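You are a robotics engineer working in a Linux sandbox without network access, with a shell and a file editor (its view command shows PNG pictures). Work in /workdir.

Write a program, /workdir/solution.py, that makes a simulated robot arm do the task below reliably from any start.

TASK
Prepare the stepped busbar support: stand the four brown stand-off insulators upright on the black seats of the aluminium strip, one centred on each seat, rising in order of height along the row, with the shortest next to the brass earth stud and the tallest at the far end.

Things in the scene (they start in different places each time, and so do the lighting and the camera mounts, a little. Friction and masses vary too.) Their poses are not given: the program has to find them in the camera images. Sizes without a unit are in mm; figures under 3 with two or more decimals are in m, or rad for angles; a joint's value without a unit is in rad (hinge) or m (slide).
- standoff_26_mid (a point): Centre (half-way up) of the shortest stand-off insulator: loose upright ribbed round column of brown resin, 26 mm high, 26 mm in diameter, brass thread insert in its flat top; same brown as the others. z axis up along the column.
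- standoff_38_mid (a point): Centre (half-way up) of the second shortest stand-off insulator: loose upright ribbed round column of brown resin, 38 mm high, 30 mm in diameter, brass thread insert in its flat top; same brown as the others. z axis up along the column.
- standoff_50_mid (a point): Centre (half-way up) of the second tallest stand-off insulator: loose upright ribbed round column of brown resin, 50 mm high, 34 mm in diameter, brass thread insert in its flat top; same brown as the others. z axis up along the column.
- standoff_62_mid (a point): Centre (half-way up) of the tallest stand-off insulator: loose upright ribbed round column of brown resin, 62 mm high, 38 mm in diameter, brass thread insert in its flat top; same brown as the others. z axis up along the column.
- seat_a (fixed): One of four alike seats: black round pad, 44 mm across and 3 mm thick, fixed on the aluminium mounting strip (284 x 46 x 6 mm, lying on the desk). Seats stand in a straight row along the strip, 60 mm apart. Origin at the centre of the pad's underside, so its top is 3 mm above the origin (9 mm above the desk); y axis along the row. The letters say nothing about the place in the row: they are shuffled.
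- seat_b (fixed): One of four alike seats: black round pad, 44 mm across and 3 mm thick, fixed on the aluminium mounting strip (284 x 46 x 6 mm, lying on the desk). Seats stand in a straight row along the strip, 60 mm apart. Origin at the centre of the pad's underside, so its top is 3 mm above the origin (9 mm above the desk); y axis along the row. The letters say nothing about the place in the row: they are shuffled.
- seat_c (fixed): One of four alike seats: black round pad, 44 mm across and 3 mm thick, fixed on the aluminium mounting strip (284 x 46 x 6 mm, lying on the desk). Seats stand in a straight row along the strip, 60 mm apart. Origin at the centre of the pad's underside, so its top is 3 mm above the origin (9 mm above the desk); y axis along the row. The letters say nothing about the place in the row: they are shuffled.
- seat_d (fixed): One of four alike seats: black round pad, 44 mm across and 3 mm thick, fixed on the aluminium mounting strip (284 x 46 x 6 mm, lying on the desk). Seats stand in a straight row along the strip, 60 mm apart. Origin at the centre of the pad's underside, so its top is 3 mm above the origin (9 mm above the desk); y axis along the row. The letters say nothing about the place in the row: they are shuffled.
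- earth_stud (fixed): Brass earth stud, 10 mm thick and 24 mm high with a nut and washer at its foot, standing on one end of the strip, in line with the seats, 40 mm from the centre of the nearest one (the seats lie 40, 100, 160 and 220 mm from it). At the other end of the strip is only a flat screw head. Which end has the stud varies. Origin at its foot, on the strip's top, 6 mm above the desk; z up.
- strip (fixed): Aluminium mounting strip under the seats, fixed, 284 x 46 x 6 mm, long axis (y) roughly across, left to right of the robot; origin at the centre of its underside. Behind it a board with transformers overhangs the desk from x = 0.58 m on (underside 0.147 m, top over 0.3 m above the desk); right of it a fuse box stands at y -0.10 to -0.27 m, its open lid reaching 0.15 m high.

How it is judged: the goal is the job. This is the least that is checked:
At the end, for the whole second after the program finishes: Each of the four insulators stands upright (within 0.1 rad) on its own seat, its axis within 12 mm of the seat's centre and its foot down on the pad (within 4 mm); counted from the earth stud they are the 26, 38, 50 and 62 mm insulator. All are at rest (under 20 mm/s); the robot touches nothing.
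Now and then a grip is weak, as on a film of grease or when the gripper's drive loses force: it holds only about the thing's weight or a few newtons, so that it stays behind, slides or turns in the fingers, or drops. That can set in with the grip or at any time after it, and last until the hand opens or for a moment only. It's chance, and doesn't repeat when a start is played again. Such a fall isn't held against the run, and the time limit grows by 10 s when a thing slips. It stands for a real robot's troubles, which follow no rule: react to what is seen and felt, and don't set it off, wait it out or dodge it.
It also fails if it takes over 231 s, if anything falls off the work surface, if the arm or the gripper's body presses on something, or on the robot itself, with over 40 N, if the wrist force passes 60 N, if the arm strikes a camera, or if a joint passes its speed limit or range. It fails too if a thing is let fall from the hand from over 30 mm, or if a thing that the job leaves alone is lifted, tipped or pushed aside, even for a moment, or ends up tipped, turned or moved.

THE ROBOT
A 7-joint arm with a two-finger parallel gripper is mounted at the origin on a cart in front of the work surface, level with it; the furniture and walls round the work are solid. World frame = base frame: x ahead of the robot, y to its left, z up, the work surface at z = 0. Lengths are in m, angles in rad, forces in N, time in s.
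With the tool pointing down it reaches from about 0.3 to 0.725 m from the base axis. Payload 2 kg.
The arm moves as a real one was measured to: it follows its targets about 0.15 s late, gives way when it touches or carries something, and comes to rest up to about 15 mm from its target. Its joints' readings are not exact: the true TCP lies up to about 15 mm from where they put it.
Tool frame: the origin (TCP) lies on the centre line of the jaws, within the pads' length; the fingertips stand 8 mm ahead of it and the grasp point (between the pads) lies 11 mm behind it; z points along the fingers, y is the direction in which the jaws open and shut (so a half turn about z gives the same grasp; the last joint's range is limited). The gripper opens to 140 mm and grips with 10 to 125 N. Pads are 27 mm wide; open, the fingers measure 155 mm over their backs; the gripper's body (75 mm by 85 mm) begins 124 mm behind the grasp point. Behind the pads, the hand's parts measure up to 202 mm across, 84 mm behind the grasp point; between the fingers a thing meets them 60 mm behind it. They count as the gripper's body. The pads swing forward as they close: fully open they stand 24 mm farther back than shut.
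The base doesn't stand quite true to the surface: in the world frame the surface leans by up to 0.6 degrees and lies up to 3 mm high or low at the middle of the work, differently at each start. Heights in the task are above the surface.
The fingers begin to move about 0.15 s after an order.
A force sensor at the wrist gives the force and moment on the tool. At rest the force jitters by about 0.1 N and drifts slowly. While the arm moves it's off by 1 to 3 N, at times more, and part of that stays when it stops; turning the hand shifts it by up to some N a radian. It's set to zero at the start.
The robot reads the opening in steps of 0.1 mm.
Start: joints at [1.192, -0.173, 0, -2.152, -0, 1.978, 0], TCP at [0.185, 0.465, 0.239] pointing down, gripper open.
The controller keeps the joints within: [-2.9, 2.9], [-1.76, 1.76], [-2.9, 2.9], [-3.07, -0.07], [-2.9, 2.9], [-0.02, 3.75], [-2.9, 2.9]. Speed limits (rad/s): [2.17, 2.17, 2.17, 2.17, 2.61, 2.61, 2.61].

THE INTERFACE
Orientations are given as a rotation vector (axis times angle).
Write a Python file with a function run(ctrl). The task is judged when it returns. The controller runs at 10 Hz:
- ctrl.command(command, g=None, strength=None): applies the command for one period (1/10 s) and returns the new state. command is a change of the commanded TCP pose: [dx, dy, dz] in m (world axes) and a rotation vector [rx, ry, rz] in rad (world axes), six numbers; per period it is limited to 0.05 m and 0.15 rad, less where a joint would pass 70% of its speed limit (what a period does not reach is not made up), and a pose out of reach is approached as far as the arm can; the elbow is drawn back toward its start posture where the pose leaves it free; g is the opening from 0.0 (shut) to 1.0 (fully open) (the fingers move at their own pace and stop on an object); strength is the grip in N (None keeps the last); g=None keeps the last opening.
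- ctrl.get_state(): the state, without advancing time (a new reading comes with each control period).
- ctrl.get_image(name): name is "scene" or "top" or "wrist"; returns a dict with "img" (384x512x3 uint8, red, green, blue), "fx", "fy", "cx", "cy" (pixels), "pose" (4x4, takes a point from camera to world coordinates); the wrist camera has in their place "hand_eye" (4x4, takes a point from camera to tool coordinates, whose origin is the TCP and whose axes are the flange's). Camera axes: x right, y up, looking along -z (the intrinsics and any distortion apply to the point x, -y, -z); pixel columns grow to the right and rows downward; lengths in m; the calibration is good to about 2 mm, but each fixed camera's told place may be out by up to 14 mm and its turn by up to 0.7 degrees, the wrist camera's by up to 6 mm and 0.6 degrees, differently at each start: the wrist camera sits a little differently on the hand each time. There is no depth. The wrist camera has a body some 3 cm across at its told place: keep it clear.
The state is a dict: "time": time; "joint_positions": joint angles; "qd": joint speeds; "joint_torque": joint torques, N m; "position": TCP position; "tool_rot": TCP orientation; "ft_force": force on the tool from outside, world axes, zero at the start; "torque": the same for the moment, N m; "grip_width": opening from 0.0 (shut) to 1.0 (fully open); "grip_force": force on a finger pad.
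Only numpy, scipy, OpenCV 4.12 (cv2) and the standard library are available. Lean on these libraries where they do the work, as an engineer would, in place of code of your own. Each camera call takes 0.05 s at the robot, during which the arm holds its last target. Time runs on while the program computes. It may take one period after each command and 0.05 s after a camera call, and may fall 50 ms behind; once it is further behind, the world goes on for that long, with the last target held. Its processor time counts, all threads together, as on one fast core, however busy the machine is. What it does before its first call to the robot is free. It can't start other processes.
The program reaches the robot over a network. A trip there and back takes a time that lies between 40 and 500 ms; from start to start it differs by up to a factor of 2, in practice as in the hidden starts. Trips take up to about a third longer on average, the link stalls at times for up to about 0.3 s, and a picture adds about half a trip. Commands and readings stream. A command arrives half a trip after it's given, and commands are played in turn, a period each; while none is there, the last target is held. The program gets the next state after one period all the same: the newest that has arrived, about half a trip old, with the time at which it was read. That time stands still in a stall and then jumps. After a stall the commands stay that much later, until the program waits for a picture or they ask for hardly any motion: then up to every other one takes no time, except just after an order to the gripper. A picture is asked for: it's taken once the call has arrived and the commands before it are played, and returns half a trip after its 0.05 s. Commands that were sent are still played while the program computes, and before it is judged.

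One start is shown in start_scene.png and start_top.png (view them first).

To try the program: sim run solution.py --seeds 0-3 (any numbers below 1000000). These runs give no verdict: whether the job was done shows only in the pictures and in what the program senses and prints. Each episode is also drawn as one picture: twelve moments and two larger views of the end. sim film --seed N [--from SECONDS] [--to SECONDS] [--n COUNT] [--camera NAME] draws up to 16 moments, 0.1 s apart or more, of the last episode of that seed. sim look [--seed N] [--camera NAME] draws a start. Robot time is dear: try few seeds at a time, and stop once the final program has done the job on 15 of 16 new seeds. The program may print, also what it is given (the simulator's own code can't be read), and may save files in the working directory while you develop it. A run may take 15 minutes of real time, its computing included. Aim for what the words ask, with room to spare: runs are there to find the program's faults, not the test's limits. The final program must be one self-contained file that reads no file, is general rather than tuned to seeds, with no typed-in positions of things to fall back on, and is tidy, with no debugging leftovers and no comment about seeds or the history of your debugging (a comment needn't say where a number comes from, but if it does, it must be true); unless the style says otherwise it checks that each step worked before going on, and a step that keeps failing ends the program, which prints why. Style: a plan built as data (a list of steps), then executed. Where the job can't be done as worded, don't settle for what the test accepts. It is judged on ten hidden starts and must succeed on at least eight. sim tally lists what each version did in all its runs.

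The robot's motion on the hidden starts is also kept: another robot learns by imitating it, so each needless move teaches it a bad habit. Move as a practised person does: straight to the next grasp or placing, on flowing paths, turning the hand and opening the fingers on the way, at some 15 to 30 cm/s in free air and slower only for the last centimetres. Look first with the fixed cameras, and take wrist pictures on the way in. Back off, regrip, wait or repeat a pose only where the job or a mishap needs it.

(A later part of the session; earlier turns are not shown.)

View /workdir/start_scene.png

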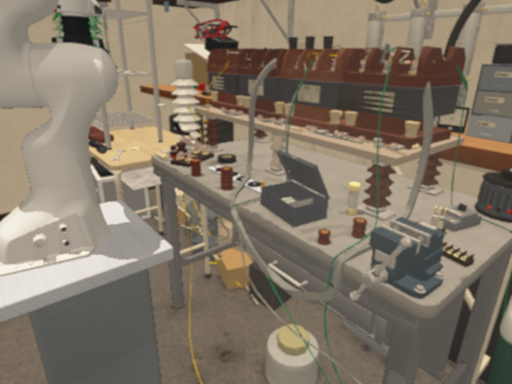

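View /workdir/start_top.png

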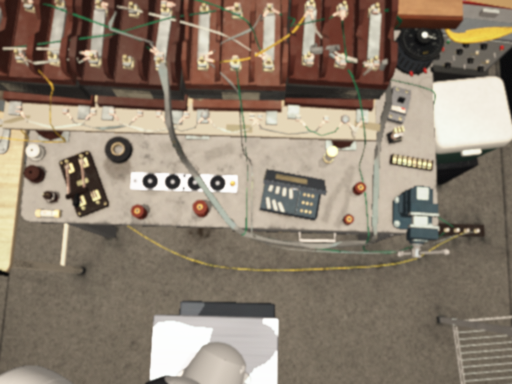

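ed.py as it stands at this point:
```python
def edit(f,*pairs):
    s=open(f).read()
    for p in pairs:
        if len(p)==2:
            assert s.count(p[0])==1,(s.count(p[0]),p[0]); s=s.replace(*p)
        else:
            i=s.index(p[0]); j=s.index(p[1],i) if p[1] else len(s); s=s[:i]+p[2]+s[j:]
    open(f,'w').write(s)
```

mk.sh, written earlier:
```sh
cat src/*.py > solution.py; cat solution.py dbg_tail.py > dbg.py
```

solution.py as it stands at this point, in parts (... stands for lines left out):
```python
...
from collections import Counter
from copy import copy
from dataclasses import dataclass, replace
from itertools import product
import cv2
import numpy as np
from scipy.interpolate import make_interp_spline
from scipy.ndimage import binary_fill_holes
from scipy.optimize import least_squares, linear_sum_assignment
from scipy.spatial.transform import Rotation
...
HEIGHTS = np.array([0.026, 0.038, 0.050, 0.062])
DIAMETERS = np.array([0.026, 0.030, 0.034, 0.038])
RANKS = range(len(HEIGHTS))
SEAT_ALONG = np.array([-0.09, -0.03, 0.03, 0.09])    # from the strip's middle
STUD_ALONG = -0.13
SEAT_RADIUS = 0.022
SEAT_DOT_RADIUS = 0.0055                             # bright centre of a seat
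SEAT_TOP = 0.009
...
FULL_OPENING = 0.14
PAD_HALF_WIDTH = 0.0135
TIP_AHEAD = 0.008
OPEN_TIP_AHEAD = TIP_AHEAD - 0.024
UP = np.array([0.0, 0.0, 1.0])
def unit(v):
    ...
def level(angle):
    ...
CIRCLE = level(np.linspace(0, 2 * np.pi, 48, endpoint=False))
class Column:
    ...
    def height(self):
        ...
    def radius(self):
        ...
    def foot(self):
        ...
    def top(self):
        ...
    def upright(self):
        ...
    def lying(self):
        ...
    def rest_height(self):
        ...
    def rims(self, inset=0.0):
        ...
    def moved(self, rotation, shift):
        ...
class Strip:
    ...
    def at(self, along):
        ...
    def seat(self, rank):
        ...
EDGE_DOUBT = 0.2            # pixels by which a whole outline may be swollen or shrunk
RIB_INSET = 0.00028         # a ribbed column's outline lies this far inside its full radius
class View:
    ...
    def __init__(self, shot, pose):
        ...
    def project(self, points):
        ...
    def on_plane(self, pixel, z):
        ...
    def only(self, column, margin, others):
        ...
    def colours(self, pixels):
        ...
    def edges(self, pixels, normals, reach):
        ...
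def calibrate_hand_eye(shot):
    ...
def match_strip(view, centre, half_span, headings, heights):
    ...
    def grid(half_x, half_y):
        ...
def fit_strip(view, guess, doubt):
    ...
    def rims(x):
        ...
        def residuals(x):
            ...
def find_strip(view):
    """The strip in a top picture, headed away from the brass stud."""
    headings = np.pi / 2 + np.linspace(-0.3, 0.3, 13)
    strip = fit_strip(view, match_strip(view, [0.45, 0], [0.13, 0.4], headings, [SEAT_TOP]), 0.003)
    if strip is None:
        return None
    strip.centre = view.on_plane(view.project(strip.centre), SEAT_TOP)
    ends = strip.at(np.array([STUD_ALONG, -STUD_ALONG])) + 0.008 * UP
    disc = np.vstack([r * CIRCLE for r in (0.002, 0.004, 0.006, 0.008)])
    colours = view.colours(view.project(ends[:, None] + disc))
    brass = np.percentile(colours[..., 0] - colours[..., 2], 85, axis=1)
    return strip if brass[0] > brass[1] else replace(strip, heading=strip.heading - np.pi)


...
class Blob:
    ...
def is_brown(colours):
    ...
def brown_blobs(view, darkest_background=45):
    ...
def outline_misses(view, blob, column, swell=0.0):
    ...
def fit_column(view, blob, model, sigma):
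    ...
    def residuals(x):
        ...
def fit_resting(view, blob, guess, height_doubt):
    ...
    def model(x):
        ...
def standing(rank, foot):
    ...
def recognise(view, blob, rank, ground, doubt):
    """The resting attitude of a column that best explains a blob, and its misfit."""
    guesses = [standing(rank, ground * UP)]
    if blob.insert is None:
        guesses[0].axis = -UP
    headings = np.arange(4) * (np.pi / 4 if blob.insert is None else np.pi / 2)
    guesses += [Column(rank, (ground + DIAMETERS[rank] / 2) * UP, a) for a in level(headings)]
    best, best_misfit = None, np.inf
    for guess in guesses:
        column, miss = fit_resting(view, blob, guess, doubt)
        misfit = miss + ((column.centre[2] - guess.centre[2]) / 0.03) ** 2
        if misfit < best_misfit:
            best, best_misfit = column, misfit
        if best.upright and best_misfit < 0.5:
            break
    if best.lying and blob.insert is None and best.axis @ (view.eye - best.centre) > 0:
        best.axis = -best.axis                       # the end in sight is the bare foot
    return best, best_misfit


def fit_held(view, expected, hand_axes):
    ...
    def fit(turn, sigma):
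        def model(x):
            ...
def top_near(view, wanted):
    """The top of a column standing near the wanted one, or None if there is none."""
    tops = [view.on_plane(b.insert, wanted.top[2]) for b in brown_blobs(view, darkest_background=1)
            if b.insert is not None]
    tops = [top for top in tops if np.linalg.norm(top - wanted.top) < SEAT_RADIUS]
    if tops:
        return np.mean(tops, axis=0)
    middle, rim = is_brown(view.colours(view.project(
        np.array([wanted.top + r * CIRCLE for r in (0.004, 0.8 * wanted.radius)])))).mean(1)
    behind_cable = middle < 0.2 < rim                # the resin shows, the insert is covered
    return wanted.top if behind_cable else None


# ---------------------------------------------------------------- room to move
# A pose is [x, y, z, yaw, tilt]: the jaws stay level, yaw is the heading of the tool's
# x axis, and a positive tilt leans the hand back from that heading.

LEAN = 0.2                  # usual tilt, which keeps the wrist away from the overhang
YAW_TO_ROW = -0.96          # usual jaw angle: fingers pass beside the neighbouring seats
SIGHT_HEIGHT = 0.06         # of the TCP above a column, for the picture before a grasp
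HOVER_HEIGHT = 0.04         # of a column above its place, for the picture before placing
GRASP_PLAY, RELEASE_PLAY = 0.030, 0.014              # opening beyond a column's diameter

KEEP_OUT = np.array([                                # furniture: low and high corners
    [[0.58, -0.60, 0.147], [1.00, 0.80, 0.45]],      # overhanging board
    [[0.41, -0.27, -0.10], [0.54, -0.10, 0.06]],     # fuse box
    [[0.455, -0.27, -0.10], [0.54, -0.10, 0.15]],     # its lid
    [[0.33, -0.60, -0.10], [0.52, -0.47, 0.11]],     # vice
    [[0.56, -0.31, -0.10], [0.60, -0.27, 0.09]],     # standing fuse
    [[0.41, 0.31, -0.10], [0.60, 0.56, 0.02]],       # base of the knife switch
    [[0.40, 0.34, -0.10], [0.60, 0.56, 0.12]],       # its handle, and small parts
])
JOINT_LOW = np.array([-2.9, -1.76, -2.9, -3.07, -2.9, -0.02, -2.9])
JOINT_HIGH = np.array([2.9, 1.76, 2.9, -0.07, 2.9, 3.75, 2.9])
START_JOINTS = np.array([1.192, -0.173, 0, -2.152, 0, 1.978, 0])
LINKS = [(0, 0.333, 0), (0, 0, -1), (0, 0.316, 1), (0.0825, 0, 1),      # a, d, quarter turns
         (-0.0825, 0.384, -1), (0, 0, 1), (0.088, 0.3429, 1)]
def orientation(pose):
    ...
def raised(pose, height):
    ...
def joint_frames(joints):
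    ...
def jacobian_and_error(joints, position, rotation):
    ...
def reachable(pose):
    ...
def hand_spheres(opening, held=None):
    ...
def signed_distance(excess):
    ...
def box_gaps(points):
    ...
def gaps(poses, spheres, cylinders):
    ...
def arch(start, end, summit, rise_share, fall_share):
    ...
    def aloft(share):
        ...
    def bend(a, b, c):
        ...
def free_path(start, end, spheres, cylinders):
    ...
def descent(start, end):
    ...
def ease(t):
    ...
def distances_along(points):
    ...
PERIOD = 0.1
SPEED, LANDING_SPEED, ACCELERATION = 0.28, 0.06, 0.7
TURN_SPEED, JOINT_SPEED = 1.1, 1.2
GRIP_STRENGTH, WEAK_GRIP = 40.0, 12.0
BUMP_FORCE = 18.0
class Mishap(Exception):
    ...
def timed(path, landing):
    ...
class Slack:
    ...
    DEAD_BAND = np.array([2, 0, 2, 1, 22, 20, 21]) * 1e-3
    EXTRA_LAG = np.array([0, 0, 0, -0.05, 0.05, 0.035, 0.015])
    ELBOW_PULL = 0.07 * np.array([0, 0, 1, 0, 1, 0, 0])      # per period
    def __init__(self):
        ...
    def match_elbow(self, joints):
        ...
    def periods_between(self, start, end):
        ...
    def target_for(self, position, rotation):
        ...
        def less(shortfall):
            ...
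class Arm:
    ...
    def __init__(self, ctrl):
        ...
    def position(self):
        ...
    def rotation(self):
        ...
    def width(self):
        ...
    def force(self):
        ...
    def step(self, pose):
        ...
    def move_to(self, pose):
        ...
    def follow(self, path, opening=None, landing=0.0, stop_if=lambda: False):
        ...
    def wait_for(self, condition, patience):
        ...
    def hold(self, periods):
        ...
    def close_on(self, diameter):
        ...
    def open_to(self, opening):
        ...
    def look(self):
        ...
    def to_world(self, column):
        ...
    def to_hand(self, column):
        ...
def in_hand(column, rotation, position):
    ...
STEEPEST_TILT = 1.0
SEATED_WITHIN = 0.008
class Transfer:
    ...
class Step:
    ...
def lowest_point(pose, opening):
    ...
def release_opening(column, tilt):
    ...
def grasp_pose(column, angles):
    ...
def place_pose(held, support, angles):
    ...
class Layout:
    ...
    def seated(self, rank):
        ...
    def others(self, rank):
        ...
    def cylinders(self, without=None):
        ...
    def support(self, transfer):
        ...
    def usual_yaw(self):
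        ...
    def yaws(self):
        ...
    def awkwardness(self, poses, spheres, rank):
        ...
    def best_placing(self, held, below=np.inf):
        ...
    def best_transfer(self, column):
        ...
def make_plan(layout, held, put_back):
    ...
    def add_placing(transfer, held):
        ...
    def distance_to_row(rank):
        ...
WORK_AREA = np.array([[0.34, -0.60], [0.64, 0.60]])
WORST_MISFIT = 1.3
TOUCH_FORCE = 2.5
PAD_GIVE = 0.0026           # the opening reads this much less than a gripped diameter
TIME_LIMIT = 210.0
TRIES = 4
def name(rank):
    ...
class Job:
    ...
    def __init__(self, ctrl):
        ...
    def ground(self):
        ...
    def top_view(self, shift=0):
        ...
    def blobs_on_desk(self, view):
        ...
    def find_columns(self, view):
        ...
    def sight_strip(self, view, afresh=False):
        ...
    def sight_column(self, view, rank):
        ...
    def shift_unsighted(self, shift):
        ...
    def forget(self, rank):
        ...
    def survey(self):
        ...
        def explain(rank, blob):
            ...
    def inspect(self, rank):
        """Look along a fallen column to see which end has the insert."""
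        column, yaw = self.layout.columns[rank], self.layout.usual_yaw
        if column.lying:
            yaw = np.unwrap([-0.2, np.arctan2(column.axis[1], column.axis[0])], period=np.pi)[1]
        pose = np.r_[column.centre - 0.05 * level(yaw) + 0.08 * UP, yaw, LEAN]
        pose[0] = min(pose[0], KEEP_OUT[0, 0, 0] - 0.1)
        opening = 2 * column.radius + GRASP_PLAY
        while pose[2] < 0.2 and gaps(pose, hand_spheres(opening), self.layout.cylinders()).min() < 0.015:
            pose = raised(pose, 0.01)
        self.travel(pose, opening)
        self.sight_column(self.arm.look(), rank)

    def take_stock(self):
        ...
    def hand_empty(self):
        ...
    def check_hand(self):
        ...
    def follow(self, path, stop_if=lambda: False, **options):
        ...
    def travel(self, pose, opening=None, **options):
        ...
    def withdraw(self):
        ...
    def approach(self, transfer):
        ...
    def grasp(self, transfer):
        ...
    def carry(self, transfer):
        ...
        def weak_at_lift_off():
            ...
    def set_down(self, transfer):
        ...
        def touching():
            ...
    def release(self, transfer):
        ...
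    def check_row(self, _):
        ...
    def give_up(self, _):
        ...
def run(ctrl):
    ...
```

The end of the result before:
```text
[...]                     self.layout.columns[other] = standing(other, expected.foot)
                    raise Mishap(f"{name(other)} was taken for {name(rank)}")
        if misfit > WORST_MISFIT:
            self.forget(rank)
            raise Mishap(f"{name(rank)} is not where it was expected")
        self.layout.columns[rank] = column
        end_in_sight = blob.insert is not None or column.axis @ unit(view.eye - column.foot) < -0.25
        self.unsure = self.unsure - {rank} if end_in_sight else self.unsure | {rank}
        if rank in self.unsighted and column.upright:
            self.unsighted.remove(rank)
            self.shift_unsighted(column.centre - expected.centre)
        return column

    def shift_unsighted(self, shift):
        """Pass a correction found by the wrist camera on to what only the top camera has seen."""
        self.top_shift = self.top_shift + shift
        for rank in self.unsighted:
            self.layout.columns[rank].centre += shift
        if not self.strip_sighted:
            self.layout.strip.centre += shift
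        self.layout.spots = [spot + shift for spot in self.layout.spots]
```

```bash
cd /workdir; python3 - <<'E'
from ed import edit
edit('src/b_see.py',
("        misfit = miss + ((column.centre[2] - guess.centre[2]) / 0.03) ** 2\n",
'''        whole = cv2.contourArea(cv2.convexHull(view.project(column.rims()).astype(np.float32)))
        misfit = (miss + ((column.centre[2] - guess.centre[2]) / 0.03) ** 2
                  + 3 * max(0, 0.65 - blob.area / whole))
'''),
("    return strip if brass[0] > brass[1] else","    studlike = brass - 0.4 * np.median(colours[..., 2], axis=1)      # a bare end is bright\n    return strip if studlike[0] > studlike[1] else"))
edit('src/d_job.py',("np.unwrap([-0.2, np","np.unwrap([-0.5, np"))
edit('src/c_move.py',("[0.60, 0.56, 0.12]],   ","[0.60, 0.56, 0.13]],   "))
E
sh mk.sh; python3 - <<'E'
import pickle,glob
from solution import *
np.set_printoptions(precision=0,suppress=True)
tops=[pickle.load(open(f,'rb'))['top'] for f in sorted(glob.glob('d/g_*'))]+[pickle.load(open(f,'rb'))[1][0] for f in sorted(glob.glob('d/r_18[67]*'))]
for c in tops:
    v=View(c,c['pose']);s=find_strip(v);ends=s.at(np.array([STUD_ALONG,-STUD_ALONG]))+.008*UP
    k=v.colours(v.project(ends[:,None]+np.vstack([r*CIRCLE for r in(.002,.004,.006,.008)])))
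    print(np.percentile(k[...,0]-k[...,2],85,axis=1),np.median(k[...,2],axis=1),end=' | ')
E
echo; sed -n '/- the arm/,$p' solution.py; awk 'length>104' solution.py; wc solution.py
```

```bash
cd /workdir; sim run dbg.py --seeds 20-23 | cut -c1-170 | grep -v "grasp err\|drawn"
```

```text
[113.   4.] [175. 248.] | [127.  15.] [128. 213.] | [115.   6.] [143. 241.] | [115.   3.] [146. 246.] | [96.  0.] [190. 251.] | [107.  -1.] [176. 250.] | [92. -3.] [142. 243.] | [106.   2.] [147. 234.] | [110.  -2.] [162. 254.] | [106.  -1.] [159. 245.] | [122.   4.] [139. 241.] | [109.   5.] [121. 230.] | [109.  -1.] [159. 251.] | [111.   1.] [153. 246.] | [109.   5.] [121. 230.] | [127.   5.] [137. 236.] | [89. -0.] [191. 250.] | [105.   2.] [167. 247.] | 
# ---------------------------------------------------------------- the arm

PERIOD = 0.1
SPEED, LANDING_SPEED, ACCELERATION = 0.28, 0.06, 0.7
TURN_SPEED, JOINT_SPEED = 1.1, 1.2
GRIP_STRENGTH, WEAK_GRIP = 40.0, 12.0
BUMP_FORCE = 18.0


class Mishap(Exception):
    """A step did not work."""


def timed(path, landing):
    """One pose per period along a path, with gentle starts, bends and stops."""
    scale = [1, 1, 1, SPEED / TURN_SPEED, SPEED / TURN_SPEED * 2]
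    run = distances_along(path * scale)
    along = make_interp_spline(run, path, k=1)
    s, ds = np.linspace(0, run[-1], 60, retstep=True)
    bend = np.linalg.norm(np.gradient(np.gradient(along(s) * scale, ds, axis=0), ds, axis=0), axis=1)
    limit = np.clip(np.sqrt(1.5 * ACCELERATION / (bend + 1e-6)), 0.1, SPEED)
    limit[s > s[-1] - landing] = LANDING_SPEED
    limit[[0, -1]] = 0
    speed = np.sqrt((limit ** 2 + 2 * ACCELERATION * np.abs(s - s[:, None])).min(1))
    times = np.r_[0, np.cumsum(2 * ds / (speed[1:] + speed[:-1]))]
    reached = np.interp(np.arange(-PERIOD, times[-1] + 3 * PERIOD, PERIOD), times, s)
    return along(np.convolve(reached, [0.3, 0.4, 0.3], "valid"))


class Slack:
    """Model of how friction and unequal lags leave the joints short of their targets."""

    DEAD_BAND = np.array([2, 0, 2, 1, 22, 20, 21]) * 1e-3
    EXTRA_LAG = np.array([0, 0, 0, -0.05, 0.05, 0.035, 0.015])
    ELBOW_PULL = 0.07 * np.array([0, 0, 1, 0, 1, 0, 0])      # per period

    def __init__(self):
        self.target, self.joints = START_JOINTS.copy(), START_JOINTS.copy()
        self.sag = np.zeros(6)

    def match_elbow(self, joints):
        """Take over the elbow's measured posture, which the pose leaves free."""
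        jacobian, _ = jacobian_and_error(self.target, np.zeros(3), Rotation.identity())
        free = np.linalg.svd(jacobian)[2][-1]
        shift = free * (free @ (joints - self.joints))
        self.target, self.joints = self.target + shift, self.joints + shift

    def periods_between(self, start, end):
        """How many periods the fastest joint should be given for a small change of pose."""
        jacobian, before = jacobian_and_error(self.joints, start[:3], orientation(start))
        _, after = jacobian_and_error(self.joints, end[:3], orientation(end))
        turn = np.abs(np.linalg.pinv(jacobian, 0.01) @ (after - before)).max()
        return int(turn / (JOINT_SPEED * PERIOD)) + 1

    def target_for(self, position, rotation):
        """The pose to command for the next period so that the hand passes through this one."""
        def less(shortfall):
            return position - shortfall[:3], Rotation.from_rotvec(-shortfall[3:]) * rotation

        before = self.joints
        rising = position[2] > joint_frames(before)[-1, 2, 3]
        for pull in (self.ELBOW_PULL, 0, 0):
            jacobian, error = jacobian_and_error(self.target, *less(self.sag))
            drift = pull * (START_JOINTS - self.target)
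            self.target += drift + np.linalg.pinv(jacobian, 0.01) @ (error - jacobian @ drift)
            self.joints = np.clip(before, self.target - self.DEAD_BAND, self.target + self.DEAD_BAND)
            self.sag += 0.5 * (jacobian @ (self.joints - self.target) - self.sag)
        lag = self.EXTRA_LAG * (0.45 if rising else 1)       # more would swing a lift backward
        return less(self.sag - jacobian @ (lag * (self.joints - before) / PERIOD))


class Arm:
    """Streams poses to the controller, allowing for the link's delay and the arm's sag."""

    def __init__(self, ctrl):
        self.ctrl = ctrl
        before = ctrl.get_state()
        shot = ctrl.get_image("wrist")
        self.state = ctrl.get_state()
        self.trip = np.clip((self.state["time"] - before["time"] - 0.05) / 1.5, 0.04, 0.6)
        self.hand_eye = calibrate_hand_eye(shot)
        heading = self.rotation.apply([1, 0, 0])
        self.pose = np.r_[self.position, np.arctan2(heading[1], heading[0]), 0]
        self.opening = FULL_OPENING
        self.sent = self.position, self.rotation
        self.last_held_at = self.position            # where the fingers were last apart
        self.weak_readings = 0                       # in a row
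        self.slack = Slack()
        self.offset = np.zeros(6)                    # sag that the model does not explain

    @property
    def position(self):
        return np.array(self.state["position"])

    @property
    def rotation(self):
        return Rotation.from_rotvec(np.array(self.state["tool_rot"]))

    @property
    def width(self):
        return self.state["grip_width"] * FULL_OPENING

    @property
    def force(self):
        return np.array(self.state["ft_force"])

    def step(self, pose):
        position, rotation = self.slack.target_for(
            pose[:3] - self.offset[:3], Rotation.from_rotvec(-self.offset[3:]) * orientation(pose))
        change = np.r_[position - self.sent[0], (rotation * self.sent[1].inv()).as_rotvec()]
        self.state = self.ctrl.command(change, self.opening / FULL_OPENING, GRIP_STRENGTH)
        self.pose, self.sent = pose, (position, rotation)
        if self.width > DIAMETERS[0] / 2:
            self.last_held_at = self.position
        self.weak_readings = self.weak_readings + 1 if self.state["grip_force"] < WEAK_GRIP else 0

    def move_to(self, pose):
        for part in np.linspace(self.pose, pose, self.slack.periods_between(self.pose, pose) + 1)[1:]:
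            self.step(part)

    def follow(self, path, opening=None, landing=0.0, stop_if=lambda: False):
        """Run a path, setting the opening on the way. False if stop_if ended it early."""
        poses, first_opening, first_force = timed(path, landing), self.opening, self.force
        bump = max(BUMP_FORCE, np.linalg.norm(first_force) + 8)
        for i, pose in enumerate(poses):
            if opening is not None:
                share = ease((i / len(poses) - 0.35) / 0.35)
                self.opening = first_opening + share * (opening - first_opening)
            self.move_to(pose)
            if stop_if():
                along = make_interp_spline(np.arange(len(poses)), poses, k=1)
                for ahead in (0.7, 1.1, 1.2):        # brake along the path
                    self.step(along(min(i + ahead, len(poses) - 1)))
                return False
            if np.linalg.norm(self.force) > bump:
                for back in poses[max(i - round(self.trip / PERIOD) - 6, 0):i][::-1]:
                    self.move_to(back)
                raise Mishap("the hand bumped into something")
        return True

    def wait_for(self, condition, patience):
        """Hold still until a reading meets the condition; patience counts at the robot."""
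        deadline = self.state["time"] + self.trip + patience
        while not condition() and self.state["time"] < deadline:
            self.step(self.pose)
        return condition()

    def hold(self, periods):
        for _ in range(periods):
            self.step(self.pose)

    def close_on(self, diameter):
        """Close the fingers, slowly where they meet the column."""
        for opening in (diameter + 0.014, diameter + 0.005, diameter - 0.002, 0.0):
            self.opening = opening
            self.hold(1)
        self.wait_for(lambda: self.width < diameter, 0.6)
        met = self.state["time"]
        self.wait_for(lambda: self.state["time"] > met + (0.15 if self.weak_readings else 0.05), 0.3)

    def open_to(self, opening):
        self.opening = opening
        if not self.wait_for(lambda: self.width > opening - 0.01, 1.0):
            raise Mishap("the fingers did not open")

    def look(self):
        """A wrist picture at the end of a motion; also notes how far the arm sags there."""
        self.hold(2)
        shot = self.ctrl.get_image("wrist")
        self.state = self.ctrl.get_state()
        yaw, pitch, _ = self.rotation.as_euler("ZYX")
        actual = np.r_[self.position, np.unwrap([self.pose[3], yaw])[1], -pitch]
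        turn = self.rotation * orientation(self.pose).inv()
        self.offset += np.r_[self.position - self.pose[:3], turn.as_rotvec()]
        self.pose = actual
        self.slack.match_elbow(np.array(self.state["joint_positions"]))
        tool = np.eye(4)
        tool[:3, :3], tool[:3, 3] = self.rotation.as_matrix(), self.position
        return View(shot, tool @ self.hand_eye)

    def to_world(self, column):
        return column.moved(self.rotation, self.position)

    def to_hand(self, column):
        return in_hand(column, self.rotation, self.position)


def in_hand(column, rotation, position):
    """A column in the tool frame, once the jaws have centred it between them."""
    local = column.moved(rotation.inv(), -rotation.inv().apply(position))
    return Column(column.rank, local.centre * [1, 0, 1], unit(local.axis * [1, 0, 1]))


# ---------------------------------------------------------------- planning

STEEPEST_TILT = 1.0
SEATED_WITHIN = 0.008


@dataclass
class Transfer:
    """One move of a column: hand angles (yaw, tilt) at both ends, and where it is set down."""
    rank: int
    grasp_angles: np.ndarray
    place_angles: np.ndarray
    spot: np.ndarray         # a free place on the desk, or None for the column's own seat


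@dataclass
class Step:
    action: str
    transfer: Transfer = None


def lowest_point(pose, opening):
    spheres = hand_spheres(opening)
    return pose[2] + (orientation(pose).apply(spheres[:, :3])[:, 2] - spheres[:, 3]).min()


def release_opening(column, tilt):
    """A steeply leaning hand lifts less truly, so it lets go more widely."""
    return 2 * column.radius + (RELEASE_PLAY if abs(tilt) < 0.5 else GRASP_PLAY)


def grasp_pose(column, angles):
    """Grasp a standing column near its upper end, a lying one across its middle."""
    yaw, tilt = angles
    if column.lying:
        point = column.foot + max(0.019, column.height / 2) * column.axis
        yaw = np.unwrap([yaw, np.arctan2(column.axis[1], column.axis[0])], period=np.pi)[1]
    else:
        point = column.centre + (max(0.018, column.height - 0.026) - column.height / 2) * UP
    pose = np.r_[point, yaw, tilt]
    ground = column.centre[2] - column.rest_height
    return raised(pose, max(0, ground + 0.004 - lowest_point(pose, 2 * column.radius)))


def place_pose(held, support, angles):
    """The hand's pose when the held column rests on a point, and the column there."""
    turned = held.moved(orientation(np.r_[support, angles]), 0)
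    centre = support + turned.rest_height * UP
    return np.r_[centre - turned.centre, angles], replace(turned, centre=centre)


@dataclass
class Layout:
    """Where everything is believed to be, and what can be done from there."""
    strip: Strip
    columns: dict            # by rank; a column in the hand or out of sight is left out
    spots: list              # places on the desk where columns have stood

    def seated(self, rank):
        column = self.columns.get(rank)
        return (column is not None and column.upright
                and np.linalg.norm((column.foot - self.strip.seat(rank))[:2]) < SEATED_WITHIN)

    def others(self, rank):
        return [column for column in self.columns.values() if column.rank != rank]

    def cylinders(self, without=None):
        stud = (self.strip.at(STUD_ALONG) + 0.009 * UP, UP, 0.006, 0.024)
        return [stud] + [(c.centre, c.axis, c.radius, c.height) for c in self.others(without)]

    def support(self, transfer):
        return self.strip.seat(transfer.rank) if transfer.spot is None else transfer.spot

    @property
    def usual_yaw(self):
        return self.strip.heading % np.pi - np.pi / 2 + YAW_TO_ROW

    @property
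    def yaws(self):
        return self.usual_yaw + 0.25 * np.arange(-7, 15)

    def awkwardness(self, poses, spheres, rank):
        """Cost of poses: how unusual their angles are and how tight the room is."""
        gap = gaps(poses, spheres, self.cylinders(rank)).min(1)
        cost = (0.3 * np.abs(poses[:, 3] - self.usual_yaw) + (poses[:, 4] - LEAN) ** 2
                + 300 * np.maximum(0.008 - gap, 0))
        return np.where(gap > -0.002, cost, np.inf)

    def best_placing(self, held, below=np.inf):
        """The cheapest way to seat a held column or, failing that, to ready it for a new grasp."""
        to_stand = np.arctan2(held.axis[0], -held.axis[2])
        to_lie = to_stand - np.copysign(np.pi / 2, to_stand)
        goals = [(0, None, to_stand)]
        goals += [(detour + 4 * np.linalg.norm(spot - self.strip.centre), spot, tilt)
                  for detour, tilt in ((6, to_stand), (12, to_lie)) for spot in self.spots]
        best = None
        for detour, spot, tilt in goals:
            if detour >= below or abs(tilt) > STEEPEST_TILT:
                continue
            opening = release_opening(held, tilt)
            transfer = Transfer(held.rank, None, None, spot)
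            support = self.support(transfer)
            pose, placed = place_pose(held, support, (0, tilt))
            if lowest_point(pose, opening) < support[2]:
                continue
            turns = Rotation.from_rotvec(np.outer(self.yaws, UP))
            poses = np.c_[support + turns.apply(pose[:3] - support), self.yaws, np.full(len(turns), tilt)]
            costs = detour + self.awkwardness(poses, hand_spheres(opening, held), held.rank)
            if placed.lying:                         # easiest to stand up with its top to the robot
                costs += 3 * (1 + turns.apply(placed.axis)[:, 0])
            for i in np.argsort(costs):
                if costs[i] < below and reachable(poses[i]):
                    below, best = costs[i], replace(transfer, place_angles=poses[i][3:])
        return below, best

    def best_transfer(self, column):
        yaws, tilts = self.yaws, np.linspace(-1, 1, 11)
        if column.lying:
            yaws = np.arctan2(column.axis[1], column.axis[0]) % np.pi - np.array([0, np.pi])
        elif column.upright:
            tilts = (LEAN, 2 * LEAN, 3 * LEAN)
        poses = np.array([grasp_pose(column, angles) for angles in product(yaws, tilts)])
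        costs = self.awkwardness(poses, hand_spheres(2 * column.radius + GRASP_PLAY), column.rank)
        best_cost, best = np.inf, None
        for i in np.argsort(costs):
            if costs[i] < best_cost and reachable(poses[i]):
                held = in_hand(column, orientation(poses[i]), poses[i, :3])
                cost, transfer = self.best_placing(held, best_cost - costs[i])
                if transfer:
                    best_cost, best = costs[i] + cost, replace(transfer, grasp_angles=poses[i, 3:])
< truncated lines 325-394 >
...  # fallen columns whose top end is not known
        self.clutter = []            # brown things that are not the job's
        self.find_columns(view)
        self.unsighted = set(self.layout.columns)
        self.layout.spots = [column.foot for column in self.layout.columns.values()]

    # Looking.

    @property
    def ground(self):
        return self.layout.strip.centre[2] - SEAT_TOP

    def top_view(self, shift=0):
        shot = self.ctrl.get_image("top")
        pose = np.array(shot["pose"], float)
        pose[:3, 3] += shift
        return View(shot, pose)

    def blobs_on_desk(self, view):
        """Blobs in the work area, each with its rough position, known clutter aside."""
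        placed = [(b, view.on_plane(b.middle, self.ground + 0.02)) for b in brown_blobs(view)]
        return [(b, p) for b, p in placed
                if np.all((p[:2] > WORK_AREA[0]) & (p[:2] < WORK_AREA[1]))
                and all(np.linalg.norm(p - self.top_shift - c) > 0.02 for c in self.clutter)]

    def find_columns(self, view):
        """Tell the four standing columns apart by their sizes in the first top picture."""
        blobs = self.blobs_on_desk(view)
        if len(blobs) < len(HEIGHTS):
            raise Mishap("the top picture does not show four insulators")
        fits = [[fit_resting(view, blob, standing(rank, np.zeros(3)), 1e-4) for blob, _ in blobs]
                for rank in RANKS]
        costs = np.array([[miss ** 2 for _, miss in row] for row in fits])
        ranks, chosen = linear_sum_assignment(costs + [4 * (b.insert is None) for b, _ in blobs])
        self.layout.columns = {int(rank): fits[rank][i][0] for rank, i in zip(ranks, chosen)}
        self.clutter = [p for i, (_, p) in enumerate(blobs) if i not in chosen]

    def sight_strip(self, view, afresh=False):
        strip, doubt = self.layout.strip, 0.002
        if afresh or not self.strip_sighted:
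            heights = strip.centre[2] + np.linspace(-0.016, 0.016, 5)
            strip, doubt = match_strip(view, strip.centre, [0.02, 0.02], [strip.heading], heights), 0.01
        strip = fit_strip(view, strip, doubt)
        if strip is not None:
            self.layout.strip, self.strip_sighted = strip, True

    def sight_column(self, view, rank):
        """Update a column from a wrist picture of the place where it should be."""
        expected = self.layout.columns[rank]
        doubt = 0.004 if self.strip_sighted else 0.01
        reach = 0.06 if expected.upright else 0.1    # a fallen one may have rolled
        view = view.only(expected, reach + 0.01, self.layout.others(rank))
        fits = [(*recognise(view, blob, rank, self.ground, doubt), blob)
                for blob, p in self.blobs_on_desk(view)
                if np.linalg.norm((p - expected.centre)[:2]) < reach]
        column, misfit, blob = min(fits, key=lambda fit: fit[1], default=(None, np.inf, None))
        if blob is not None and rank in self.unsighted and misfit > WORST_MISFIT / 2:
            for other in self.unsighted - {rank}:
                if recognise(view, blob, other, self.ground, doubt)[1] < misfit / 2:
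                    self.layout.columns[rank] = standing(rank, self.layout.columns[other].foot)
                    self.layout.columns[other] = standing(other, expected.foot)
                    raise Mishap(f"{name(other)} was taken for {name(rank)}")
        if misfit > WORST_MISFIT:
            self.forget(rank)
            raise Mishap(f"{name(rank)} is not where it was expected")
        self.layout.columns[rank] = column
        end_in_sight = blob.insert is not None or column.axis @ unit(view.eye - column.foot) < -0.25
        self.unsure = self.unsure - {rank} if end_in_sight else self.unsure | {rank}
        if rank in self.unsighted and column.upright:
            self.unsighted.remove(rank)
            self.shift_unsighted(column.centre - expected.centre)
        return column

    def shift_unsighted(self, shift):
        """Pass a correction found by the wrist camera on to what only the top camera has seen."""
        self.top_shift = self.top_shift + shift
        for rank in self.unsighted:
            self.layout.columns[rank].centre += shift
        if not self.strip_sighted:
            self.layout.strip.centre += shift
        self.layout.spots = [spot + shift for spot in self.layout.spots]

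    def forget(self, rank):
        self.layout.columns.pop(rank, None)
        self.lost = True

    def survey(self):
        """Swing the arm out of the top camera's way and find the columns again."""
        side = 1 if self.arm.pose[1] > -0.1 else -1
        self.travel(np.r_[self.rest_position * [1, side, 1], -0.3, 0])
        self.arm.hold(3)
        view = self.top_view(self.top_shift)
        blobs = [blob for blob, _ in self.blobs_on_desk(view)]
        columns = self.layout.columns

        def explain(rank, blob):
            old = columns.get(rank)
            if (old is not None and old.upright and blob.insert is not None
                    and np.linalg.norm(view.on_plane(blob.insert, old.top[2]) - old.top) < 0.02):
                return old, 0
            return recognise(view, blob, rank, self.ground, 1e-4)

        fits = [[explain(rank, blob) for blob in blobs] for rank in RANKS]
        costs = [[min(misfit, WORST_MISFIT) for _, misfit in row] for row in fits]
        for rank, i in zip(*linear_sum_assignment(costs)):
            column, misfit = fits[rank][i]
            if misfit < WORST_MISFIT:
                columns[column.rank] = column
        self.lost = False
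        self.unsure = {rank for rank, column in columns.items() if not column.upright}
        self.unsighted &= set(columns) - self.unsure

    def inspect(self, rank):
        """Look along a fallen column to see which end has the insert."""
        column, yaw = self.layout.columns[rank], self.layout.usual_yaw
        if column.lying:
            yaw = np.unwrap([-0.5, np.arctan2(column.axis[1], column.axis[0])], period=np.pi)[1]
        pose = np.r_[column.centre - 0.05 * level(yaw) + 0.08 * UP, yaw, LEAN]
        pose[0] = min(pose[0], KEEP_OUT[0, 0, 0] - 0.1)
        opening = 2 * column.radius + GRASP_PLAY
        while pose[2] < 0.2 and gaps(pose, hand_spheres(opening), self.layout.cylinders()).min() < 0.015:
            pose = raised(pose, 0.01)
        self.travel(pose, opening)
        self.sight_column(self.arm.look(), rank)

    def take_stock(self):
        """After a mishap, find out again whatever is in doubt."""
        if self.lost:
            self.survey()
        for rank in sorted(self.unsure):
            self.inspect(rank)
        if self.unsure:
            raise Mishap(f"cannot tell which way {name(min(self.unsure))} lies")

    # Moving.

    def hand_empty(self):
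        return self.held is not None and self.arm.width < 2 * self.held.radius - 0.008

    def check_hand(self):
        """A column lost near its old place or low down is looked for there, else everywhere."""
        if not self.hand_empty():
            return
        column, self.held = self.held.moved(self.arm.rotation, self.arm.last_held_at), None
        if np.linalg.norm((column.centre - self.taken.centre)[:2]) < 0.03:
            self.layout.columns[column.rank] = self.taken
        elif column.foot[2] - self.ground < 0.06:
            self.layout.columns[column.rank] = standing(column.rank, np.r_[column.foot[:2], self.ground])
        else:
            self.forget(column.rank)
        raise Mishap(f"{name(column.rank)} slipped out of the fingers")

    def follow(self, path, stop_if=lambda: False, **options):
        arrived = self.arm.follow(path, stop_if=lambda: self.hand_empty() or stop_if(), **options)
        self.check_hand()
        return arrived

    def travel(self, pose, opening=None, **options):
        spheres = hand_spheres(max(self.arm.width, self.arm.opening, opening or 0), self.held)
        path = free_path(self.arm.pose, pose, spheres, self.layout.cylinders())
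        return self.follow(path, opening=opening, **options)

    def withdraw(self):
        """Rise to where the wrist camera sees the whole row."""
        self.travel(np.r_[self.layout.strip.centre + [-0.02, -0.06, 0.13], self.layout.usual_yaw, LEAN])

    # The steps.

    def approach(self, transfer):
        planned = self.layout.columns[transfer.rank]
        pose = grasp_pose(planned, transfer.grasp_angles)
        pose[2] = planned.centre[2] + planned.rest_height + SIGHT_HEIGHT
        self.travel(pose, 2 * planned.radius + GRASP_PLAY)
        view = self.arm.look()
        column = self.sight_column(view, transfer.rank)
        if not self.strip_sighted and np.linalg.norm(column.foot - self.layout.strip.centre) < 0.2:
            self.sight_strip(view)
            column = self.sight_column(view, transfer.rank)
        for _ in range(8 if column.lying else 0):    # let it stop rolling
            before, column = column, self.sight_column(self.arm.look(), transfer.rank)
            if np.linalg.norm((column.centre - before.centre)[:2]) < 0.002:
                break
        if (column.axis @ planned.axis < 0.95 or self.layout.seated(transfer.rank)
                or np.linalg.norm(column.centre - planned.centre) > 0.055):
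            raise Mishap(f"{name(transfer.rank)} does not rest as the plan assumed")

    def grasp(self, transfer):
        arm, column = self.arm, self.layout.columns[transfer.rank]
        diameter = 2 * column.radius
        self.follow(descent(arm.pose, grasp_pose(column, transfer.grasp_angles)), landing=0.015)
        arm.close_on(diameter)
        if arm.weak_readings and arm.width > diameter / 2:
            print(f"The grip on {name(column.rank)} is weak: gripping again.")
            arm.open_to(diameter + RELEASE_PLAY)
            arm.close_on(diameter)
        if abs(arm.width + PAD_GIVE - diameter) > 0.0035:
            arm.open_to(max(diameter, arm.width) + RELEASE_PLAY)
            raise Mishap(f"the fingers did not close on {name(column.rank)}")
        self.taken = self.layout.columns.pop(column.rank)
        self.held, self.put_back = arm.to_hand(column), None

    def carry(self, transfer):
        arm = self.arm
        pose, _ = place_pose(self.held, self.layout.support(transfer), transfer.place_angles)
        start = arm.pose

        def weak_at_lift_off():
            return (self.put_back is None and arm.weak_readings >= 3
                    and np.linalg.norm((arm.pose[:3] - self.taken.centre)[:2]) < 0.03)

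        if not self.travel(raised(pose, HOVER_HEIGHT), stop_if=weak_at_lift_off):
            origin = self.taken.centre - self.taken.rest_height * UP
            self.put_back = Transfer(transfer.rank, None, start[3:], origin)
            raise Mishap(f"the grip on {name(transfer.rank)} went weak")
        view = arm.look()
        self.check_hand()
        strip = self.layout.strip
        usual = np.abs(transfer.place_angles - [self.layout.usual_yaw, LEAN]).max() < 0.3
        if transfer.spot is None:
            self.sight_strip(view, afresh=not usual)
        self.support = self.layout.support(transfer)
        if not usual:                                # the joints' errors are others in this posture
            self.layout.strip = strip
        expected = arm.to_world(self.held)
        view = view.only(expected, 0.03, self.layout.others(transfer.rank))
        seen = fit_held(view, expected, arm.rotation.as_matrix())
        self.held = arm.to_hand(seen)
        if seen.axis @ expected.axis < np.cos(0.25):
            raise Mishap(f"{name(transfer.rank)} turned in the fingers")

    def set_down(self, transfer):
        arm = self.arm
        yaw, tilt = transfer.place_angles
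        tilt = np.unwrap([tilt, np.arctan2(self.held.axis[0], -self.held.axis[2])], period=np.pi / 2)[1]
        pose, _ = place_pose(self.held, self.support, (yaw, tilt))
        free_force = arm.force[2]

        def touching():
            early = arm.position[2] > pose[2] + 0.008        # still fast, so the force is noisy
            return arm.force[2] - free_force > TOUCH_FORCE * (3 if early else 1)

        touched = not self.follow(descent(arm.pose, raised(pose, -0.003)), touching, landing=0.02)
        while not touched:
            if arm.pose[2] < pose[2] - 0.025:
                raise Mishap(f"{name(transfer.rank)} did not touch down")
            arm.step(raised(arm.pose, -0.001))
            self.check_hand()
            gives_way = arm.position[2] < pose[2] - 0.009    # a weak grip slides without force
            touched = touching() or gives_way

    def release(self, transfer):
        arm, column = self.arm, self.arm.to_world(self.held)
        column.axis = unit(column.axis * ([1, 1, 0] if column.lying else UP))
        column.centre += self.layout.support(transfer) - self.support
        arm.open_to(release_opening(column, arm.pose[4]))
        self.layout.columns[transfer.rank], self.held = column, None

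    def check_row(self, _):
        """Each seat must have an insert centred over it."""
        layout = self.layout
        self.withdraw()
        view = self.arm.look()
        self.sight_strip(view)
        for rank in RANKS:
            wanted = standing(rank, layout.strip.seat(rank))
            top = top_near(view.only(wanted, 0.012, layout.others(rank)), wanted)
            if top is None:
                self.forget(rank)
                raise Mishap(f"{name(rank)} does not stand on its seat")
            layout.columns[rank] = standing(rank, top - wanted.height * UP)
            if not layout.seated(rank):
                raise Mishap(f"{name(rank)} stands off the centre of its seat")
        print("Done: the four insulators stand on their seats, rising from the earth stud.")

    def give_up(self, _):
        self.withdraw()
        left = " and ".join(name(rank) for rank in RANKS if not self.layout.seated(rank))
        print(f"Giving up: cannot see or cannot reach {left}.")


def run(ctrl):
    try:
        job = Job(ctrl)
    except Mishap as mishap:
        print(f"Cannot start: {mishap}.")
        return
    failures = Counter()
    while True:
        try:
            job.take_stock()
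            for step in make_plan(job.layout, job.held, job.put_back):
                getattr(job, step.action)(step.transfer)
            return
        except Mishap as mishap:
            failures[str(mishap)] += 1
            if failures[str(mishap)] >= TRIES or job.arm.state["time"] > TIME_LIMIT:
                print(f"Giving up: {mishap}.")
                return
            print(f"Planning again: {mishap}.")
            poses = np.c_[support + turns.apply(pose[:3] - support), self.yaws, np.full(len(turns), tilt)]
        while pose[2] < 0.2 and gaps(pose, hand_spheres(opening), self.layout.cylinders()).min() < 0.015:
            self.layout.columns[column.rank] = standing(column.rank, np.r_[column.foot[:2], self.ground])
 1255  6493 57101 solution.py
```

```text
seed 20: ran (48.36 s, 0.45 s of it while the program computed)
  peaks (forces smoothed over 0.04 s; joint_speed as a share of its limit): {'wrist_N': 6.59, 'joint_speed': 0.32}
  printed:
      5.6 approach r0 foot [430.7  35.4  -0.1] ax [0. 0. 1.] ground 4.0 ang [-54.2  11.5] [-54.2  11.5] spot False
      9.4 carry held [-0.7 -0.   7. ]->[-2.9  0.   7. ] turn 0.0 dstrip [-0.6  0.5 -1. ]
     11.2 set_down err [0.1 1.3 9.6] F [ 0.2 -0.6  3.2] w 22.8 foot-seat [ 0.1  1.3 -2.4] ax [0.1 0.1]
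     14.1 approach r3 foot [421.6 218.6  -4.3] ax [0. 0. 1.] ground 3.0 ang [-54.2  11.5] [-54.2  11.5] spot False
     17.9 carry held [-0.2  0.   6.2]->[-2.9 -0.   6.2] turn -0.0 dstrip [ 0.8  1.4 -2.3]
     19.9 set_down err [-0.8  1.2  9.7] F [-0.  -0.8  2.5] w 35.9 foot-seat [-1.   1.3 -4.3] ax [ 0.5 -0.1]
     24.2 approach r2 foot [ 413.9 -371.    -1.1] ax [0. 0. 1.] ground 0.7 ang [-54.2  11.5] [-54.2  11.5] spot False
     30.0 carry held [0.1 0.  1.7]->[0.6 0.  1.7] turn -0.0 dstrip [-1.3  0.4  4.7]
     32.3 set_down err [1.  0.  7.6] F [ 1.2 -0.5  1.4] w 31.8 foot-seat [ 0.9  0.1 -9.4] ax [ 0.3 -0.2]
     36.6 approach r1 foot [ 495.8 -419.     3.4] ax [0. 0. 1.] ground 5.3 ang [-54.2  11.5] [-54.2  11.5] spot False
     42.4 carry held [-1.   0.   1.7]->[-1.4  0.   1.7] turn -0.0 dstrip [ 0.3 -1.1 -1.2]
     44.4 set_down err [-0.8 -0.2  8.9] F [ 0.5 -0.8  2.1] w 27.5 foot-seat [-0.7 -0.2 -5.1] ax [-0.3  0.1]
    Done: the four insulators stand on their seats, rising from the earth stud.
    row [1.5 1.4] [-0.5  1.2] [-0.6  3.7] [-1.7  4.1]
    d/r_19082947.pkl
seed 21: ran (50.0 s, 0.47 s of it while the program computed)
  peaks (forces smoothed over 0.04 s; joint_speed as a share of its limit): {'wrist_N': 11.97, 'joint_speed': 0.32}
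  printed:
      6.0 approach r1 foot [434.   23.9   4.2] ax [0. 0. 1.] ground 7.2 ang [-59.9  11.5] [-59.9  11.5] spot False
     10.3 carry held [ 0.8 -0.   0.4]->[-1.   0.   0.4] turn 0.0 dstrip [-0.8  2.4 -2.5]
     12.0 set_down err [-2.9 -1.4  9.6] F [-0.7 -0.   3. ] w 27.3 foot-seat [-3.1 -1.5 -1.4] ax [1.  0.7]
     14.9 approach r2 foot [418.  190.3   3.3] ax [0. 0. 1.] ground 4.7 ang [-59.9  11.5] [-59.9  11.5] spot False
     19.1 carry held [-3.6 -0.   3.4]->[-6.3  0.   3.4] turn 0.0 dstrip [ 0.9 -1.  -0.6]
     20.8 set_down err [-0.9 -0.2  9.9] F [-0.5 -0.1  2.2] w 31.4 foot-seat [-0.9 -0.1 -1.1] ax [ 0. -0.]
     25.1 approach r0 foot [ 413.1 -367.2    4.5] ax [0. 0. 1.] ground 4.1 ang [-59.9  11.5] [-59.9  11.5] spot False
     31.2 carry held [0.5 0.  8. ]->[0.8 0.  8. ] turn 0.0 dstrip [-0.9  1.3  0.5]
     33.1 set_down err [-0.3  1.4  9. ] F [-1.  -0.7  4.3] w 22.8 foot-seat [-0.5  1.5 -4.1] ax [ 0.4 -0.4]
     37.8 approach r3 foot [ 499.3 -390.5    3. ] ax [0. 0. 1.] ground 4.6 ang [-59.9  11.5] [-59.9  11.5] spot False
     43.5 carry held [-2.7 -0.   8.2]->[-3.   0.   8.2] turn 0.0 dstrip [ 0.5 -2.1  2. ]
     45.8 set_down err [-1.  -0.5 10.4] F [-0.8 -0.2  2. ] w 35.6 foot-seat [-0.9 -0.6 -6.7] ax [-0.2  0.3]
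    Done: the four insulators stand on their seats, rising from the earth stud.
    row [0.4 3.1] [-1.3 -0.9] [ 0.7 -0.2] [-1.1  0. ]
    d/r_19079328.pkl
seed 22: ran (51.98 s, 0.53 s of it while the program computed)
  peaks (forces smoothed over 0.04 s; joint_speed as a share of its limit): {'wrist_N': 9.3, 'joint_speed': 0.32}
  printed:
      6.5 approach r3 foot [432.9  38.2   1. ] ax [0. 0. 1.] ground 4.6 ang [-53.5  11.5] [-53.5  11.5] spot False
     11.1 carry held [-0.1 -0.   6.9]->[-2.6  0.   6.9] turn -0.0 dstrip [-2.2  3.8 -1.9]
     12.9 set_down err [-2.1 -1.8 10.7] F [-0.6 -0.1  1.7] w 36.4 foot-seat [-2.5 -2.1 -2.3] ax [1.1 0.9]
     16.0 approach r1 foot [422.7 223.7   1.3] ax [0. 0. 1.] ground 2.7 ang [-53.5  11.5] [-53.5  11.5] spot False
     20.7 carry held [-1.  -0.   2.5]->[-4.2  0.   2.5] turn 0.0 dstrip [ 1.1 -2.5 -1.3]
     22.5 set_down err [-0.9  0.7 11.9] F [-0.6  0.7  2.2] w 27.2 foot-seat [-0.7  0.8 -0.1] ax [-0.5 -0.5]
     26.9 approach r2 foot [ 407.2 -359.5    0.6] ax [0. 0. 1.] ground 1.4 ang [-53.5  11.5] [-53.5  11.5] spot False
     33.1 carry held [1.6 0.  1.5]->[1.6 0.  1.5] turn 0.0 dstrip [-0.5  1.1  0.5]
     35.0 set_down err [-0.8 -0.4  9.6] F [-1.3 -0.5  4.9] w 31.6 foot-seat [-0.9 -0.4 -3.4] ax [0.1 0. ]
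     39.7 approach r0 foot [ 499.  -387.5    2.4] ax [0. 0. 1.] ground 1.9 ang [-53.5  11.5] [-53.5  11.5] spot False
     45.4 carry held [-2.  -0.   8.2]->[-1.3  0.   8.2] turn 0.0 dstrip [ 0.4 -0.9  0.1]
     47.4 set_down err [-1.  -0.3 12. ] F [-0.5  0.4  3.9] w 22.7 foot-seat [-0.9 -0.4 -2. ] ax [-0.4  0.3]
    Done: the four insulators stand on their seats, rising from the earth stud.
    row [ 0.6 -0.2] [0.8 0.7] [-0.5  0.4] [-2.  -1.3]
    d/r_19092071.pkl
seed 23: ran (50.88 s, 0.68 s of it while the program computed)
  peaks (forces smoothed over 0.04 s; joint_speed as a share of its limit): {'wrist_N': 11.61, 'joint_speed': 0.32}
  printed:
      5.9 approach r1 foot [435.4  72.    0.9] ax [0. 0. 1.] ground 8.1 ang [-60.2  11.5] [-60.2  11.5] spot False
     10.3 carry held [-0.7 -0.   0.4]->[-3.1  0.   0.4] turn 0.0 dstrip [-1.5  2.3 -1.7]
     12.2 set_down err [-1.8 -1.2  7.6] F [-3.1 -0.9  6.1] w 27.6 foot-seat [-1.9 -1.3 -5.4] ax [0.9 0.5]
     15.1 approach r3 foot [417.2 174.4   0.7] ax [0. 0. 1.] ground 6.4 ang [-60.2  11.5] [-60.2  11.5] spot False
     19.5 carry held [-5.2 -0.   9.4]->[-8.1  0.   9.4] turn 0.0 dstrip [ 2.1 -2.3 -1.3]
     21.5 set_down err [-0.3  0.3  9.6] F [-1.6 -0.5  2.1] w 35.6 foot-seat [-0.2  0.5 -3.4] ax [-0.1 -0.5]
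     25.5 approach r0 foot [ 414.3 -362.8    4.1] ax [0. 0. 1.] ground 5.2 ang [-60.2  11.5] [-60.2  11.5] spot False
     31.6 carry held [0.6 0.  7.9]->[0.5 0.  7.9] turn 0.0 dstrip [-2.   1.8  0.3]
     33.5 set_down err [-0.3  1.4  8.6] F [-2.1 -1.6  5. ] w 22.8 foot-seat [-0.4  1.5 -4.4] ax [ 0.4 -0.4]
     38.3 approach r2 foot [ 499.6 -404.     0.5] ax [0. 0. 1.] ground 5.4 ang [-60.2  11.5] [-60.2  11.5] spot False
     44.2 carry held [-1.1  0.   2.2]->[-1.1 -0.   2.2] turn 0.0 dstrip [ 0.5 -1.   0.3]
     46.6 set_down err [-1.3  0.2  8.1] F [-1.9 -1.4  4. ] w 31.8 foot-seat [-1.3  0.2 -8.9] ax [-0.  -0.1]
    Done: the four insulators stand on their seats, rising from the earth stud.
    row [-0.8  2.6] [-2.7  1.2] [-3.7  3.6] [-0.3  1.5]
    d/r_19083367.pkl
4 run
```

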